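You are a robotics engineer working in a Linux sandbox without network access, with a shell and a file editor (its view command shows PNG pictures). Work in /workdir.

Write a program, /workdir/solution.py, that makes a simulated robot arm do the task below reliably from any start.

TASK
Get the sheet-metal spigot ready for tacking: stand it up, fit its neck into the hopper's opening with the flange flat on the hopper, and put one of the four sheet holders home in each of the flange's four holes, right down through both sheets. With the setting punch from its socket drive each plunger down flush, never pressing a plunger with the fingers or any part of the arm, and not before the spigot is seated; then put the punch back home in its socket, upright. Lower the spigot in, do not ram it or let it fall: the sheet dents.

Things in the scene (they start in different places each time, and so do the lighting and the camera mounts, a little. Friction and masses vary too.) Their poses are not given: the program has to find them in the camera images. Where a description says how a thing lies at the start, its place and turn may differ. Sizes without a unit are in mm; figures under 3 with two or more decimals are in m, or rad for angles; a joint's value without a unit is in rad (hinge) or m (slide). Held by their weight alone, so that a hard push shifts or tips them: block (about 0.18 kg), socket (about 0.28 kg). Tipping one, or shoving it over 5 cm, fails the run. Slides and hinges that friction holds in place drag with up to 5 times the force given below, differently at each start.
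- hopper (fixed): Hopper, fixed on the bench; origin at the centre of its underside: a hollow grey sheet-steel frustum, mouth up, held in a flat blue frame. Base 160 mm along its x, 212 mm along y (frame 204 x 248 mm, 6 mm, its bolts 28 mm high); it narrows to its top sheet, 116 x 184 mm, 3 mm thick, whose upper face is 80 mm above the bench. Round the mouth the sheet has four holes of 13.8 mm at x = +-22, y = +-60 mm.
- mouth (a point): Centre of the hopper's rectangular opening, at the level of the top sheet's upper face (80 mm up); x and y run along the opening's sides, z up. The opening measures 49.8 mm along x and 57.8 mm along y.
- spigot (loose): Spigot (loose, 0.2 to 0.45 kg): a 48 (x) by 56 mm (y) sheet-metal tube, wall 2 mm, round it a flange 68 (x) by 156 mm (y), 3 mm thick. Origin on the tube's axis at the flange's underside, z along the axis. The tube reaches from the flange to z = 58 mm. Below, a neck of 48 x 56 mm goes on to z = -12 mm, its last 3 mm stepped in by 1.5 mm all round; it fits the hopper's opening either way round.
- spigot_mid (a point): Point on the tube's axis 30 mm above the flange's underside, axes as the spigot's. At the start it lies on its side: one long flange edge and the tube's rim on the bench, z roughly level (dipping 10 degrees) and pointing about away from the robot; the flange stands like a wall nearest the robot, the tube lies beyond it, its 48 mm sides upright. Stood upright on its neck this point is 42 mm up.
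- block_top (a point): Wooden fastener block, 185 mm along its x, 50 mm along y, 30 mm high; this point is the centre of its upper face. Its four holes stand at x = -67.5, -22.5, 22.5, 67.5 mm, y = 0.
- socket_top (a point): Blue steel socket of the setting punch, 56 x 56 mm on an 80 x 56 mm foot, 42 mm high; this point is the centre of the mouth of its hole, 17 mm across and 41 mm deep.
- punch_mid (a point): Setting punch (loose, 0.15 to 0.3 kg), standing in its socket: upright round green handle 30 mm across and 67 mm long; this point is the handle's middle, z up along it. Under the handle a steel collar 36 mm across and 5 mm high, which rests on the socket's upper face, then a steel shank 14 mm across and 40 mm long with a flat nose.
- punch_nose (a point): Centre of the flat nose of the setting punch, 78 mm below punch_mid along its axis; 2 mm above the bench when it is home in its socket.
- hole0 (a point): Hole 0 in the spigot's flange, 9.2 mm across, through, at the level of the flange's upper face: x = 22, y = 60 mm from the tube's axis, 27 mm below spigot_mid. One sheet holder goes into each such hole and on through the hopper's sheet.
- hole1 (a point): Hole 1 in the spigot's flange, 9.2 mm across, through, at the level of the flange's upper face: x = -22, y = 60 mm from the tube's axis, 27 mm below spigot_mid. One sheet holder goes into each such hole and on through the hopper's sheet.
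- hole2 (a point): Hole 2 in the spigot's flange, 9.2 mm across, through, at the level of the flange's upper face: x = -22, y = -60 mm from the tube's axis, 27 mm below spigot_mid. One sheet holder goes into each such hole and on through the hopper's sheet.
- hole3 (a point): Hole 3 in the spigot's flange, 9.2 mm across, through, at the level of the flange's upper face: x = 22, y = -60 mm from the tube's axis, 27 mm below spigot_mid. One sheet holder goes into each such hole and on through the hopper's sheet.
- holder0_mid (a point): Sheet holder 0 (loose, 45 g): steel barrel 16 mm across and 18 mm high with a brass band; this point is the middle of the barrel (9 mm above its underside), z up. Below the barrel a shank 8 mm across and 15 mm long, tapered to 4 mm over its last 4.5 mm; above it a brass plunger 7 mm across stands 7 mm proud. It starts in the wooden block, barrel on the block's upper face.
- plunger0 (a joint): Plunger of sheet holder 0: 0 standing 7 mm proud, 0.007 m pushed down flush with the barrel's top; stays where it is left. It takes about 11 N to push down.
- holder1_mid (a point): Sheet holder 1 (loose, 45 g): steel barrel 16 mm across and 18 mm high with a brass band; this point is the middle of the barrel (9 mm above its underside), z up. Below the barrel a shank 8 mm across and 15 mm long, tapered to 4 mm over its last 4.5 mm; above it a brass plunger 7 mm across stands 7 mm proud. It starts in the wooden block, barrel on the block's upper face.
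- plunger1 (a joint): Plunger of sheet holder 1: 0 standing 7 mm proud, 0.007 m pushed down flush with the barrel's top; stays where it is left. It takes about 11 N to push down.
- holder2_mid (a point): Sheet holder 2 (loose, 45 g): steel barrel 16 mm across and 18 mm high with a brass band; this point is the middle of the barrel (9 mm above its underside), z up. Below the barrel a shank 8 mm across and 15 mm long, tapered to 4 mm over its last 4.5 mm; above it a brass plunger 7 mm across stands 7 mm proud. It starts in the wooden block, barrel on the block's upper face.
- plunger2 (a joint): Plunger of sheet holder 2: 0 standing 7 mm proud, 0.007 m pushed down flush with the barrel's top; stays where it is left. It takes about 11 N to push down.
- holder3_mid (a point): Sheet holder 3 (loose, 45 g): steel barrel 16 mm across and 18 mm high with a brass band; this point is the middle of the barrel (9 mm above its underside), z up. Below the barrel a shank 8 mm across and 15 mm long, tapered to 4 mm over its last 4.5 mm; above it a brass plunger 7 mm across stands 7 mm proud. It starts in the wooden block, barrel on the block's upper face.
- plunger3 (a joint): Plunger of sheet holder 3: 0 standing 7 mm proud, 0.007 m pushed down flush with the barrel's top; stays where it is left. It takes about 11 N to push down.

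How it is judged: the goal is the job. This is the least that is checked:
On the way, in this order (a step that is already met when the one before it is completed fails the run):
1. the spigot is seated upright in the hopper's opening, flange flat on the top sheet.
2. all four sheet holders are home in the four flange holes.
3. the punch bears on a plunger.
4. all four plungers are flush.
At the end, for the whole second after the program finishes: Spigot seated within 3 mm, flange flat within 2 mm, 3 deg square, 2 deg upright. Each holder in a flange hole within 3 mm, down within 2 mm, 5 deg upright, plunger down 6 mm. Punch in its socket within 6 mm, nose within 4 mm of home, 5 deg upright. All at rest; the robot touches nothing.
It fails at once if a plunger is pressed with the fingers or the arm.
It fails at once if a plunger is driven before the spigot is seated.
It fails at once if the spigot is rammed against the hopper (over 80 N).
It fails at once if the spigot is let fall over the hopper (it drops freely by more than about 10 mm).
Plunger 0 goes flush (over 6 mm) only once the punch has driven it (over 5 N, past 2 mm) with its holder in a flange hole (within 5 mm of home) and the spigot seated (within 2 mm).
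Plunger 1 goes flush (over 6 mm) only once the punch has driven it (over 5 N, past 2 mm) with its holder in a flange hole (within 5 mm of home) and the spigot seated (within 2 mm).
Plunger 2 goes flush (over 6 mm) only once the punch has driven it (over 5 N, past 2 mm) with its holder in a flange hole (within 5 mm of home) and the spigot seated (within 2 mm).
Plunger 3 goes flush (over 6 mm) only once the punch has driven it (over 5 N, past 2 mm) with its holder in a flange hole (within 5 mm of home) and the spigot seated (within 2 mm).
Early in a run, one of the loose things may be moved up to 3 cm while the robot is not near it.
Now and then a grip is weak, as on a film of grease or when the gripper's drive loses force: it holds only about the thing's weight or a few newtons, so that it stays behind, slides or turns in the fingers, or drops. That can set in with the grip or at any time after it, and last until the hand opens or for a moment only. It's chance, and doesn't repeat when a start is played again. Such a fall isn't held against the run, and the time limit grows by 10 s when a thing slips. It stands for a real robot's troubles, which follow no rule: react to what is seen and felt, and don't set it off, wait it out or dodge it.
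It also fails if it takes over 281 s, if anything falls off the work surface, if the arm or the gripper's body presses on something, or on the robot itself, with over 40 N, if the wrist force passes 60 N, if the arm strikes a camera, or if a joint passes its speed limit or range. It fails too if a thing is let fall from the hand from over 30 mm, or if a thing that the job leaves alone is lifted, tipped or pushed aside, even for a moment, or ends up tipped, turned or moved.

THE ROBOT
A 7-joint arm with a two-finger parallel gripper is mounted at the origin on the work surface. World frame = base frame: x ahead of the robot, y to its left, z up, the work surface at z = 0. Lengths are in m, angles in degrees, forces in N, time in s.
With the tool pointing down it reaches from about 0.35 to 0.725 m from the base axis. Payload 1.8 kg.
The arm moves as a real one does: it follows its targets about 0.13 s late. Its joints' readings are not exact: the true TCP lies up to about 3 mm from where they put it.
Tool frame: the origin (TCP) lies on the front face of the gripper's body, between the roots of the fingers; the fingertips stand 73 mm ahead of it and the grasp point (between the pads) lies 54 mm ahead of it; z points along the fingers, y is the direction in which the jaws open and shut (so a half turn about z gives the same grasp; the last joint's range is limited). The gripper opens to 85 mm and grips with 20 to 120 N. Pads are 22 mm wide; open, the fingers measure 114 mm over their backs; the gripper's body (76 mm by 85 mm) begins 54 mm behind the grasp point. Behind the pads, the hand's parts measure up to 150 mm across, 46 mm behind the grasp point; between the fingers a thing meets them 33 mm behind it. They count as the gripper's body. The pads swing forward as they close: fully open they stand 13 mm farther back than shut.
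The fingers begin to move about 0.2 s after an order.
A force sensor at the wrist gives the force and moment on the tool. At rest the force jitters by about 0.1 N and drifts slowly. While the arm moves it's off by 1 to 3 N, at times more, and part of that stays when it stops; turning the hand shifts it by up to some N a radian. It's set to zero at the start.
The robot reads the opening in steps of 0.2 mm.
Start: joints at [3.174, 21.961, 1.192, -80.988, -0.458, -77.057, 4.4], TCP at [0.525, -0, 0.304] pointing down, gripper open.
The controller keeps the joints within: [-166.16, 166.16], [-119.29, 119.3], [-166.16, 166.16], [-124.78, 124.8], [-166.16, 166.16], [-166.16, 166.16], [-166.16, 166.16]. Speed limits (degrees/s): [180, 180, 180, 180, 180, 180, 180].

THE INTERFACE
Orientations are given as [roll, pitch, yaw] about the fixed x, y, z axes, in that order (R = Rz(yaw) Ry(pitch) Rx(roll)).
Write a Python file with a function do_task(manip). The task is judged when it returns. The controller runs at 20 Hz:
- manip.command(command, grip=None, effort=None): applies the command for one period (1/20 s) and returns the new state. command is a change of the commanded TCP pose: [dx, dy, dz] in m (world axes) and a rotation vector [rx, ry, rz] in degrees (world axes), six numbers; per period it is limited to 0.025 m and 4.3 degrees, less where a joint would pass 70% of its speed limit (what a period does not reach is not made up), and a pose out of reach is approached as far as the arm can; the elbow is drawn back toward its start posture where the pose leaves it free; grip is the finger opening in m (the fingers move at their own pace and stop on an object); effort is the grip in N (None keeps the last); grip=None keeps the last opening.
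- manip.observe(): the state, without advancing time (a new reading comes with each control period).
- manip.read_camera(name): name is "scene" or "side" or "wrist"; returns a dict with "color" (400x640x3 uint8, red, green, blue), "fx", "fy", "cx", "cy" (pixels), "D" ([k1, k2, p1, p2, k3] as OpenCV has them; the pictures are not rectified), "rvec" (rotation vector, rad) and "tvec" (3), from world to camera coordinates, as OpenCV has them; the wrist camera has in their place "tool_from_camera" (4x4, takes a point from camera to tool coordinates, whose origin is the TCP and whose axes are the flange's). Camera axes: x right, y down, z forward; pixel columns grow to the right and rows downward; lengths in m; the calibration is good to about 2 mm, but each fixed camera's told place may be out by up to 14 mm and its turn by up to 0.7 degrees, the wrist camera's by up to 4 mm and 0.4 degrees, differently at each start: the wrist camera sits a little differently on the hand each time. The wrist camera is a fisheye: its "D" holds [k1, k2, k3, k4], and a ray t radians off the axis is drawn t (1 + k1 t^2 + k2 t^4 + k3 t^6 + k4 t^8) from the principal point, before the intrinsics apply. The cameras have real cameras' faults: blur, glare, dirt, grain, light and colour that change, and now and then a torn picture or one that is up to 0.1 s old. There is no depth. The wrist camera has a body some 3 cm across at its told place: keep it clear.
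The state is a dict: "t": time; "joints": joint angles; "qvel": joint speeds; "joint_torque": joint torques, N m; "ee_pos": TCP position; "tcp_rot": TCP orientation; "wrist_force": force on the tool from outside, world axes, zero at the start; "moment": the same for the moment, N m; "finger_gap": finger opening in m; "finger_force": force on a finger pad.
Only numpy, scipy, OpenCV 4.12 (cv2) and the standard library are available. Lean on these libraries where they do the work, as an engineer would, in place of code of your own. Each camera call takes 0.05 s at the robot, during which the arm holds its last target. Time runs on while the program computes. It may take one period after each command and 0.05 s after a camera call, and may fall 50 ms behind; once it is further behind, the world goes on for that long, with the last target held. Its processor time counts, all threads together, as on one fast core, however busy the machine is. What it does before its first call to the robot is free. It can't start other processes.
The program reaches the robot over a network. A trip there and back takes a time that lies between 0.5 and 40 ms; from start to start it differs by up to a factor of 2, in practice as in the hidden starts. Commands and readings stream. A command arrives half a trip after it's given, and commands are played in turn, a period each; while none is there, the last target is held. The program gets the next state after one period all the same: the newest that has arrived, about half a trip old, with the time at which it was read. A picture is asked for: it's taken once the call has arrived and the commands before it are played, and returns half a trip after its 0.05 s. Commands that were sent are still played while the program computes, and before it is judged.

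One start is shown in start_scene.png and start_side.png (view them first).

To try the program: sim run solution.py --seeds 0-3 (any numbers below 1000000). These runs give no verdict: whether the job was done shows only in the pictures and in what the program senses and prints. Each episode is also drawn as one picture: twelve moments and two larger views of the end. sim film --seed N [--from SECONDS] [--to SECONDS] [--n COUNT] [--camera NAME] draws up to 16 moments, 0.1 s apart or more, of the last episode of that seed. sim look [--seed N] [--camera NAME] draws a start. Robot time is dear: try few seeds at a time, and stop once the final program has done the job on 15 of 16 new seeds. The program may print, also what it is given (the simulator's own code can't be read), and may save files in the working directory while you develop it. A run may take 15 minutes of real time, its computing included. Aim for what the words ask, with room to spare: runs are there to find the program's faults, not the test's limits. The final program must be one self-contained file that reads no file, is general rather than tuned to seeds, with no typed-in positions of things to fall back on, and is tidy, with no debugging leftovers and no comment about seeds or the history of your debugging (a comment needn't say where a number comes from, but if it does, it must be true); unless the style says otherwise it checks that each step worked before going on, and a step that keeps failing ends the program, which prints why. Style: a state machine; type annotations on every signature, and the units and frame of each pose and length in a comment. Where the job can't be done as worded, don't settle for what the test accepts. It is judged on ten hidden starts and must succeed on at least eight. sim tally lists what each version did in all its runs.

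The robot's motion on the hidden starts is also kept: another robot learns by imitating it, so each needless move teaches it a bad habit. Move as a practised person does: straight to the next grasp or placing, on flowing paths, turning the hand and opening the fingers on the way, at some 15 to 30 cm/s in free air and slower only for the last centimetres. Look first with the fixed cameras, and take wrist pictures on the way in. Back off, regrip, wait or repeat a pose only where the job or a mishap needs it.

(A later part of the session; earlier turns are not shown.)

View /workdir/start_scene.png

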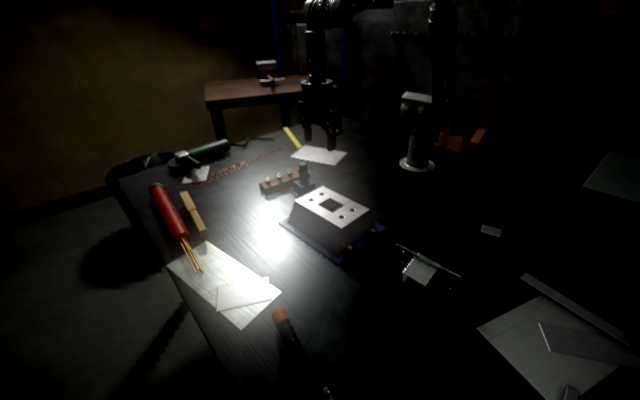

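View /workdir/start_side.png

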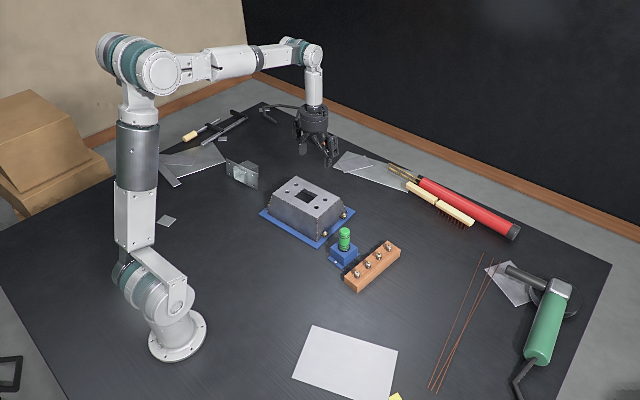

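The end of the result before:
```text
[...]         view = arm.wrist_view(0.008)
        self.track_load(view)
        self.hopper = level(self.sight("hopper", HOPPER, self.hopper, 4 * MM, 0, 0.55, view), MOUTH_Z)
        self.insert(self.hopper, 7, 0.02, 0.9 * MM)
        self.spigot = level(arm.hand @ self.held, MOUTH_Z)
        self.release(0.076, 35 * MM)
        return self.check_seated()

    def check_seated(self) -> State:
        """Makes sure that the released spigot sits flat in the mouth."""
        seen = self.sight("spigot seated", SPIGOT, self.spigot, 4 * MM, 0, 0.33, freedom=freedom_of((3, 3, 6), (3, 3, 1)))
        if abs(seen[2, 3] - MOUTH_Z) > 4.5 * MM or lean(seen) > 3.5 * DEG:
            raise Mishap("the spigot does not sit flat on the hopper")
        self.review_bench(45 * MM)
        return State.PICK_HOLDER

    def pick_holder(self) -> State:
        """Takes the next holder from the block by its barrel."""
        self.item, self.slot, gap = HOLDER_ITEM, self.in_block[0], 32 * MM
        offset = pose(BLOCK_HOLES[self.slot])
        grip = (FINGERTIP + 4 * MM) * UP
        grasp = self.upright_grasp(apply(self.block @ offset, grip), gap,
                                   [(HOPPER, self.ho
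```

```bash
cd /workdir; awk 'length>120{print FNR": "$0}' solution.py; sed -n '/def pick_holder/,$p' solution.py
```

```text
451:             room = cv2.GaussianBlur(np.minimum(level, 30 + 3 * (self.white + 12 - level)), (0, 0), 1.0)     # colours pale near white
477:             self.maps = cv2.fisheye.initUndistortRectifyMap(told, distortion, np.eye(3), self.matrix, size, cv2.CV_32FC1)
541:                 scores[row, members] += found.reshape(len(members), -1) @ wanted / max(len(keep), min(110, shape.enough))
565:     strengths = peak * centre ** 2 / (centre ** 2 + floor ** 2) * np.sqrt(centre / (slope.max(axis=1, keepdims=True) + 1e-6))
590:         offsets, strengths = edge_candidates(view.only(shape.colour), pixels, normals, int(2.5 * blur) + 3, shape.signed)
656:     """Finds a coloured thing anywhere in reach; its origin is at a height (m), its colours tell its yaw to a swing (rad)."""
1551:         seen = self.sight("spigot seated", SPIGOT, self.spigot, 4 * MM, 0, 0.33, freedom=freedom_of((3, 3, 6), (3, 3, 1)))
1565:         self.block = level(self.sight("block", block_shape(self.in_block), self.block, 45 * MM, 12 * DEG, 0.45), BLOCK_Z)
1658:                 self.report(f"plunger at its stop after {stroke / MM:.1f} mm, the nose {height / MM:+.1f} mm from the barrel")
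1767:         easy = (abs(wrap(heading(self.spigot) - azimuth(self.spigot) + 30 * DEG)) < 55 * DEG and self.spigot[1, 3] > 0.15
1785:         fit = best_of(refine(view, item.shape, start, freedom_of((5, 5, 2), (3, 3, 10)), blurs=(3.5, 2, 1)) for start in starts)
1843:             grasp = pose(point, turn(about_z(azimuth(frame) + toward * DEG) @ (0, -tilt * DEG, 0)) @ about_z(yaw) @ DOWN)
1881:         self.fallen = pose((*(arm.hand @ self.held)[:2, 3], spot[2, 3]), about_z(wrap(np.arctan2(spot[1, 2], spot[0, 2]))) @ lying[:3, :3])
    def pick_holder(self) -> State:
        """Takes the next holder from the block by its barrel."""
        self.item, self.slot, gap = HOLDER_ITEM, self.in_block[0], 32 * MM
        offset = pose(BLOCK_HOLES[self.slot])
        grip = (FINGERTIP + 4 * MM) * UP
        grasp = self.upright_grasp(apply(self.block @ offset, grip), gap,
                                   [(HOPPER, self.hopper), (SOCKET_WITH_PUNCH, self.socket)])
        self.travel(backed(grasp, 50 * MM), gap=gap)
        self.block = level(self.sight("block", block_shape(self.in_block), self.block, 45 * MM, 12 * DEG, 0.45), BLOCK_Z)
        self.reach(pose(apply(self.block @ offset, grip), grasp[:3, :3]), 25 * MM)
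        self.arm.settle(1.5 * MM)
        self.in_block.remove(self.slot)
        self.take(self.block @ offset)
        self.rise = HOLDER_SHANK - 2 * MM
        return State.SET_HOLDER

    def set_holder(self) -> State:
        """Puts the holder home in the next hole of the flange."""
        arm, index, yaw = self.arm, self.to_fill[0], self.working_yaw()
        if self.held_aslant():      # the hand has to lean away from the tube
            index = max(self.to_fill, key=FLANGE_HOLES[:, 1].item)
            yaw += 0 if FLANGE_HOLES[index, 1] > 0 else np.pi
        self.travel(self.placing(self.facing(self.hole(index)[:3, 3], yaw), 34 * MM), yaw_share=0.8)
        view = arm.wrist_view()
        self.track_load(view)
        both = self.sight("flange", ASSEMBLY, self.spigot, 7 * MM, 0, 0.3, view)
        alone = refine(view, SPIGOT, both, freedom_of((0.7, 0.7, 0.3), (0.1, 0.1, 0.2)), (2, 1))
        self.spigot = level(alone.frame, MOUTH_Z)
        home = self.facing(self.hole(index)[:3, 3], yaw)
        if arm.gap > 8 * MM:
            self.insert(home, 6, 0.03, 2 * MM)
        else:       # it has slid until only its plunger is held, which must not be pushed: it drops the last bit
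            self.insert(shifted(home, 8 * MM * UP), 2, 0.01, 2 * MM)
        self.release(30 * MM, 24 * MM)
        if not any(self.holder_home(arm.wrist_view(np.inf), index) for _ in range(4)):
            raise Mishap("the holder is not home in its hole")
        return self.holder_done(index)

    def holder_home(self, view: View, index: int) -> bool:
        """Whether a picture shows a holder right down in a hole of the flange."""
        hole = self.hole(index)
        fit = refine(view, BRASS, hole, freedom_of((1.5, 1.5, 3), (0.1, 0.1, 0.1)), blurs=(3.5, 2, 1))
        return fit.merit > 0.4 and norm((fit.frame - hole)[:2, 3]) < 3 * MM and fit.frame[2, 3] < hole[2, 3] + 4 * MM

    def holder_done(self, index: int) -> State:
        self.to_fill.remove(index)
        return State.PICK_HOLDER if self.to_fill else State.PICK_PUNCH

    def pick_punch(self) -> State:
        """Takes the punch by the upper part of its handle."""
        self.item, gap, grip = PUNCH_ITEM, 52 * MM, 46 * MM * UP
        grasp = self.upright_grasp(apply(self.socket, grip), gap, [(HOPPER, self.hopper), (SPIGOT, self.spigot)])
        self.travel(backed(grasp, 72 * MM), gap=gap)
        self.socket = level(self.sight("punch", SOCKET_WITH_PUNCH, self.socket, 45 * MM, 12 * DEG, 0.5), SOCKET_Z)
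        self.reach(pose(apply(self.socket, grip), grasp[:3, :3]), 46 * MM)
        self.arm.settle(1.2 * MM)
        self.take(shifted(self.socket, -PUNCH_SHANK * UP))
        self.punch_home, self.rise = False, PUNCH_SHANK
        return State.DRIVE_PLUNGER

    def drive_plunger(self) -> State:
        """Drives the next plunger flush. If the punch gives way in the hand, it is put back and gripped afresh."""
        arm, index = self.arm, self.to_drive[0]
        barrel = self.facing(apply(self.hole(index), BARREL * UP), self.working_yaw())
        self.travel(self.placing(barrel, PLUNGER + 7 * MM), run_in=6 * MM)
        slip = self.track_load(arm.wrist_view(np.inf))
        if slip > 8 * MM:
            self.rise = 15 * MM
            return State.STOW_PUNCH
        if slip:
            arm.move(self.placing(barrel, PLUNGER + 5 * MM), NEAR_SPEED)
        arm.force_limit = PRESS_LIMIT + 1.5
        flush = self.press(self.placing(barrel)[2, 3])
        arm.unload()
        self.rise = 3 * MM if flush else 12 * MM
        if self.track_load(arm.wrist_view(np.inf)):
            return State.STOW_PUNCH
        if not flush:
            raise Mishap("the plunger did not go flush")
        self.to_drive.remove(index)
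        return State.DRIVE_PLUNGER if self.to_drive else State.STOW_PUNCH

    def press(self, flush: float) -> bool:
        """Pushes down until the nose stops on the barrel, expected at a height (m) of the grasp point.

        A plunger slides under a steady force; the barrel shows as a stop with the force rising beyond that.
        """
        arm = self.arm
        arm.settle(2.5 * MM)
        rest, line, trace, stalled = arm.force, arm.goal[:2, 3], [], 0
        while True:
            height = arm.hand[2, 3] - flush
            if not trace and height > PLUNGER + 3 * MM and norm(arm.force - rest) < 2:
                rest += 0.4 * (arm.force - rest)
            felt = arm.force - rest
            if felt[2] > 3:
                trace.append((height, felt[2]))
            stroke = trace[0][0] - height if trace else 0.0
            down = stroke > PLUNGER - 0.7 * MM or height < 1 * MM
            sliding = [force for z, force in trace if height + 0.8 * MM < z < height + 2.5 * MM]
            if down and felt[2] > max(sliding + [12]) + 7:
                self.report(f"plunger at its stop after {stroke / MM:.1f} mm, the nose {height / MM:+.1f} mm from the barrel")
                return True
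            if height < -4 * MM or stroke > PLUNGER + 2.5 * MM or stalled > 12:
                return down and stalled > 12
            stalled = stalled + 1 if norm(arm.force) > PRESS_LIMIT - 2 else 0
            speed = 0.0 if stalled else float(np.interp(norm(arm.force), (25, 48), (0.022, 0.005)))
            aside = np.clip(arm.goal[:2, 3] - line + 0.05 * MM * beyond(felt[:2], 1.5), -1.2 * MM, 1.2 * MM)
            arm.step(pose((*(line + aside), arm.goal[2, 3] - speed * PERIOD), arm.goal[:3, :3]))

    def stow_punch(self) -> State:
        """Puts the punch back into its socket."""
        arm = self.arm

        def home() -> Array:
            return self.facing(apply(self.socket, -PUNCH_SHANK * UP), yaw)

        yaw = coordinates(self.upright_grasp(apply(self.socket, 46 * MM * UP), 52 * MM,
                                             [(HOPPER, self.hopper), (SPIGOT, self.spigot)]))[3]
        aslant = self.held_aslant()     # the punch then hides the socket unless the hand stops short of it
        short = about_z(yaw) @ (-70 * MM * aslant, 0, 0)
        self.travel(shifted(self.placing(home(), PUNCH_SHANK + 24 * MM), short), yaw_share=0.8)
        view = arm.wrist_view(0.01)
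        self.track_load(view)
        self.socket = level(self.sight("socket", SOCKET, self.socket, 15 * MM, 6 * DEG, 0.4, view), SOCKET_Z)
        if aslant:
            arm.move(self.placing(home(), PUNCH_SHANK + 16 * MM), 0.15)
        self.insert(home(), 6, 0.06, 1.4 * MM)
        self.release(52 * MM, 48 * MM)
        if not aslant and not any(self.punch_down(arm.wrist_view(np.inf)) for _ in range(3)):
            raise Mishap("the punch is not home in its socket")
        self.punch_home = True
        return State.PICK_PUNCH if self.to_drive else State.WITHDRAW

    def punch_down(self, view: View) -> bool:
        """Whether a picture shows the punch's rings where they are when it is home."""
        home = pose(apply(self.socket, -PUNCH_SHANK * UP), about_z(coordinates(hand_of(view))[3]))
        places = np.vstack([disc(home[:3, 3] + z * UP, 1.5 * MM, 0.7 * MM) for z in np.arange(-5, 41) * MM])
        seen = search(view, RINGS, [pose(rotation=home[:3, :3])], places, 1 * MM, 1)[0]
        return seen[2, 3] < home[2, 3] + 6 * MM and paint_score(view, RINGS, seen, np.zeros((1, 3)))[0] > 0.3

    def withdraw(self) -> State:
        """Lifts the open hand clear of the punch."""
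        self.arm.move(shifted(self.arm.goal, (self.rise + 20 * MM) * UP))
        self.arm.settle(3 * MM)
        return State.DONE

    # ------------------------------------------------------------ the states after a mishap

    def overviews(self) -> Iterator[View]:
        """Wrist pictures: from where the hand is, from well above the place of the loss, then from round about."""
        self.arm.open(self.item.width + 16 * MM, self.item.width + 12 * MM)
        yield self.arm.wrist_view()
        lost, hand = self.fallen[:2, 3], coordinates(self.arm.goal)
        yaw = azimuth(self.fallen) + np.clip(hand[3] - azimuth(self.fallen), -110 * DEG, 110 * DEG)
        for x, y in ((-0.02, 0), (0.12, 0), (-0.16, 0), (-0.02, 0.17), (-0.02, -0.17)):
            place = lost + (about_z(yaw) @ (x, y, 0))[:2]
            place *= np.clip(norm(place), 0.38, 0.69) / norm(place)
            self.travel(hand_pose((*place, 0.21), yaw), gap=WIDE_OPEN, run_in=2 * MM)
            self.arm.settle(3 * MM)
            yield self.arm.wrist_view()

    def resting_places(self, view: View, step: float) -> Array:
        """A grid (m, world, a step in m apart) over the surfaces in view that a thing can lie on."""
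        places = disc(hand_of(view)[:3, 3] * (1, 1, 0), 0.3, step)
        supports = [(HOPPER, self.hopper)] + ([] if self.item is SPIGOT_ITEM else [(block_shape([]), self.block)])
        places[:, 2] = Relief(supports, 0.0).below(places)
        return places[view.shows(places + 10 * MM * UP)]

    def rests(self, frame: Array) -> bool:
        """Whether the spigot can rest at a world pose: neither afloat nor sunk into the bench or the hopper."""
        points = apply(frame, cloud_of(SPIGOT))
        x, y, _ = np.abs(apply(np.linalg.inv(self.hopper), points)).T / MM
        ground = np.clip(np.minimum((80 - x) / 22, (106 - y) / 14), 0, 1) * MOUTH_Z
        ground[(x < 30) & (y < 34)] = 0.0
        return abs((points[:, 2] - ground).min() + 2 * MM) < 14 * MM

    def find_spigot(self) -> State:
        """Finds the lost spigot, standing, lying or leaning, and takes up the job from there."""
        half, whole = np.arange(0, 180, 10) * DEG, np.arange(0, 360, 10) * DEG
        frames = (yawed(SPIGOT_LYING, whole) + yawed(pose(NECK * UP), half) + yawed(pose(), [heading(self.hopper)])
                  + yawed(pose(26 * MM * UP, about_y(50 * DEG)), whole)
                  + yawed(pose(18 * MM * UP, turn((14 * DEG, 0, 0))), whole))
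        for index, view in enumerate(self.overviews()):
            fit = locate(view, SPIGOT, self.spigot, 20 * MM, 9 * DEG, HEIGHT_UNSURE)      # it may have stayed behind
            if fit.match < 0.5 and index:
                view.blockers.append((HOPPER, self.hopper))
                starts = search(view, SPIGOT, frames, self.resting_places(view, 6 * MM), 6 * MM, 10)
                fits = [refine(view, SPIGOT, start, 2 * ASKEW, blurs=(6, 6, 3.5, 2, 1)) for start in starts]
                fit = best_of([fit] + [other for other in fits if self.rests(other.frame)])
            if fit.match > (0.48 if index else 0.5):
                break
        else:
            raise Mishap("the spigot is nowhere to be seen")
        self.spigot = self.fallen = fit.frame
        if lean(self.spigot) < 35 * DEG:
            if abs(wrap(heading(self.spigot) - azimuth(self.spigot) + 20 * DEG)) > np.pi / 2:
                self.spigot = self.spigot @ HALF_TURN
            if norm((self.spigot - self.hopper)[:3, 3]) < 3.5 * MM and lean(self.spigot) < 2 * DEG:
                self.spigot = level(self.spigot, MOUTH_Z)
                if abs(wrap(heading(self.spigot) - heading(self.hopper))) > np.pi / 2:
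                    self.spigot = self.spigot @ HALF_TURN
                return self.check_seated()
            self.travel(backed(self.top_grasp(), 55 * MM), self.spigot[:3, 2], WIDE_OPEN)
            return State.REGRASP_SPIGOT
        if abs(self.spigot[2, 1]) > np.sin(25 * DEG) or lean(self.spigot) > 125 * DEG:
            raise Mishap("the spigot lies in a way that the hand cannot stand it up from")
        if self.spigot[2, 0] > 0:
            self.spigot = self.fallen = self.spigot @ HALF_TURN
        grasp = self.slant_grasp(0, UP)
        easy = (abs(wrap(heading(self.spigot) - azimuth(self.spigot) + 30 * DEG)) < 55 * DEG and self.spigot[1, 3] > 0.15
                and self.others(8 * MM).clearance(hand_cloud(WIDE_OPEN), grasp) > 0)
        return State.PICK_SPIGOT if easy else State.MOVE_FALLEN

    def find_lying(self, view: View) -> bool:
        """Looks for the round item lying on its side and notes its pose."""
        item = self.item
        lying = pose(item.width / 2 * UP, about_y(np.pi / 2)) @ pose(-item.middle * UP)
        places = self.resting_places(view, 3 * MM)
        colour = cv2.dilate(view.colour(item.shape.paint[0][0]).astype(np.float32), np.ones((25, 25), np.uint8))
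        places = places[gather(view, colour, item.width / 2 * UP[None], places)[:, 0] > 0.4]
        places = places[(places[:, 2] < 1 * MM) | (places[:, 2] > 10 * MM)]     # the hopper's frame has brass on it
        standing = [self.hole(index)[:2, 3] for index in range(4) if index not in self.to_fill]
        for point in standing + list(apply(self.block, BLOCK_HOLES[self.in_block])[:, :2]):
            places = places[np.linalg.norm(places[:, :2] - point, axis=1) > 14 * MM]
        if len(places) == 0:
            return False
        starts = search(view, item.shape, yawed(lying, np.arange(0, 360, 12) * DEG), places, 3 * MM, 8)
        fit = best_of(refine(view, item.shape, start, freedom_of((5, 5, 2), (3, 3, 10)), blurs=(3.5, 2, 1)) for start in starts)
        if fit.merit < item.found or fit.paint < 0.35:
            return False
        self.fallen = fit.frame
        return True

    def find_holder(self) -> State:
        """Finds the lost holder: still in the block, in a hole of the flange after all, or lying somewhere."""
        if self.slot in self.in_block:
            self.review_bench(60 * MM)
            return State.PICK_HOLDER
        for view in self.overviews():
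            block = locate(view, block_shape(self.in_block), self.block, 8 * MM, 3 * DEG)
            slot = block.frame @ pose(BLOCK_HOLES[self.slot])
            fit = refine(view, STANDING_HOLDER, slot, freedom_of((1, 1, 0.3), (0.1, 0.1, 0.1)), (1.5, 1))
            if block.match > 0.4 and fit.match > 0.29:
                self.in_block.insert(0, self.slot)
                return State.PICK_HOLDER
            for index in self.to_fill:
                if self.holder_home(view, index):
                    return self.holder_done(index)
            if self.find_lying(view):
                return State.MOVE_FALLEN
        raise Mishap("the holder is nowhere to be seen")

    def find_punch(self) -> State:
        """Finds the lost punch: in its socket or lying somewhere."""
        if self.punch_home:
            self.review_bench(60 * MM)
            return State.PICK_PUNCH
        for view in self.overviews():
            fit = locate(view, SOCKET_WITH_PUNCH, self.socket, 10 * MM, 3 * DEG)
            empty = refine(view, SOCKET, fit.frame, ON_BENCH, (1.5, 1))
            if fit.match > 0.4 and (fit.paint > 1.1 or fit.match > empty.match + 0.05):
                self.punch_home = True
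                return State.PICK_PUNCH if self.to_drive else State.WITHDRAW
            if self.find_lying(view):
                return State.MOVE_FALLEN
        raise Mishap("the punch is nowhere to be seen")

    def sight_fallen(self) -> None:
        """Takes a close look at the fallen item from above, and again until it has stopped rolling."""
        item = self.item
        freedom = ASKEW if item is SPIGOT_ITEM else freedom_of((10, 10, 0.5), (2, 2, 10))
        for _ in range(12):
            before = self.fallen
            self.fallen = self.sight(item.name, item.shape, before, 25 * MM, 15 * DEG, item.found, freedom=freedom)
            if self.slip(before, self.fallen) < 2 * MM:
                return

    def fallen_grasp(self, gap: float) -> Array:
        """The most upright grasp (world) across the lying item that is in reach and clear at an opening (m)."""
        item, frame = self.item, self.fallen
        point = apply(frame, item.middle * UP) + max(5 * MM, FINGERTIP + 1.5 * MM - item.width / 2) * UP
        along = wrap(np.arctan2(frame[1, 2], frame[0, 2]) - azimuth(frame) + 30 * DEG, np.pi) - 30 * DEG
        yaws = [azimuth(frame) + yaw for yaw in (along, wrap(along + np.pi)) if abs(yaw) < 150 * DEG]
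        cloud, relief = hand_cloud(gap), self.others(3 * MM)
        for tilt, toward, yaw in product((0, 7, 14, 21), range(0, 360, 45), yaws):
            grasp = pose(point, turn(about_z(azimuth(frame) + toward * DEG) @ (0, -tilt * DEG, 0)) @ about_z(yaw) @ DOWN)
            in_reach = FOLDED < stretch(grasp) and stretch(shifted(grasp, 60 * MM * UP)) < STRETCHED
            if in_reach and relief.clearance(cloud, shifted(grasp, 8 * MM * UP)) > 0:
                return grasp
        raise Mishap(f"the {item.name} lies where the hand cannot get at it")

    def take_fallen(self, grasp: Array, gap: float) -> None:
        """From above, takes the fallen item with a grasp (world); the fingers are open to a gap (m)."""
        arm, item = self.arm, self.item
        if item is SPIGOT_ITEM:
            self.reach(grasp, 45 * MM)
        else:
            # The fingertips feel for the surface, then close just above it.
            self.reach(shifted(grasp, 9 * MM * UP), item.width / 2, end_speed=0.02)
            touched = arm.lower(grasp[2, 3] + 3 * MM, grasp[2, 3] - 10 * MM, 3, 0.02, 2 * MM)
            arm.unload()
            if touched:
                arm.move(shifted(arm.goal, (3 * MM + pad_setback(gap)) * UP), NEAR_SPEED)
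        arm.close(item.width, 25)       # gently at first, in case it does not lie as it seems to
        self.take(self.fallen)
        self.rise = 10 * MM

    def move_fallen(self) -> State:
        """Takes the lying item straight from above and lays it where there is room to stand it up."""
        arm, item = self.arm, self.item
        gap = WIDE_OPEN if item is SPIGOT_ITEM else item.width + 18 * MM
        if not self.holding:
            self.travel(shifted(self.fallen_grasp(gap), (item.width + 30 * MM) * UP), gap=gap)
            self.sight_fallen()
            self.take_fallen(self.fallen_grasp(gap), gap)
        lying = SPIGOT_LYING if item is SPIGOT_ITEM else pose(item.width / 2 * UP, about_y(np.pi / 2))
        spot = pose(rotation=about_z(azimuth(self.spigot_start))) @ pose((0.5 - item.middle, 0, 0), about_z(-30 * DEG))
        spot = self.bare_spot(spot, (ring_of(300, 160, 0, 12) + (110, 0, 0)) * MM) @ lying
        if self.placing(spot)[2, 2] > 0:    # a round thing has no upper side: turn it so that the hand is above
            spot = spot @ HALF_TURN
        self.travel(self.placing(spot, 12 * MM))
        self.track_load(arm.wrist_view(np.inf))
        self.set_down(spot)
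        self.fallen = pose((*(arm.hand @ self.held)[:2, 3], spot[2, 3]), about_z(wrap(np.arctan2(spot[1, 2], spot[0, 2]))) @ lying[:3, :3])
        self.release(gap, item.width)
        if item is SPIGOT_ITEM:
            self.spigot = self.fallen
            return State.PICK_SPIGOT
        return State.RAISE_FALLEN

    def raise_fallen(self) -> State:
        """Takes the round item at a slant over its top end, so that it hangs upright at the opposite slant."""
        arm, item = self.arm, self.item
        arm.move(shifted(arm.goal, (item.width + 25 * MM) * UP), 0.15)
        self.sight_fallen()
        point = apply(self.fallen, item.slant_grip * UP)
        point[2] = FINGERTIP                # the pad's lower corner just clears the bench
        grasp = hand_pose(point, np.arctan2(self.fallen[1, 2], self.fallen[0, 2]), 45 * DEG)
        self.rise = 0.0
        self.travel(shifted(grasp, (item.width + 14 * MM) * UP), run_in=5 * MM)
        self.take_fallen(grasp, arm.grip[0])
        self.rise = 25 * MM
        return State.SET_HOLDER if item is HOLDER_ITEM else State.STOW_PUNCH


def do_task(manip: Any) -> None:
    Job(manip).run()
```

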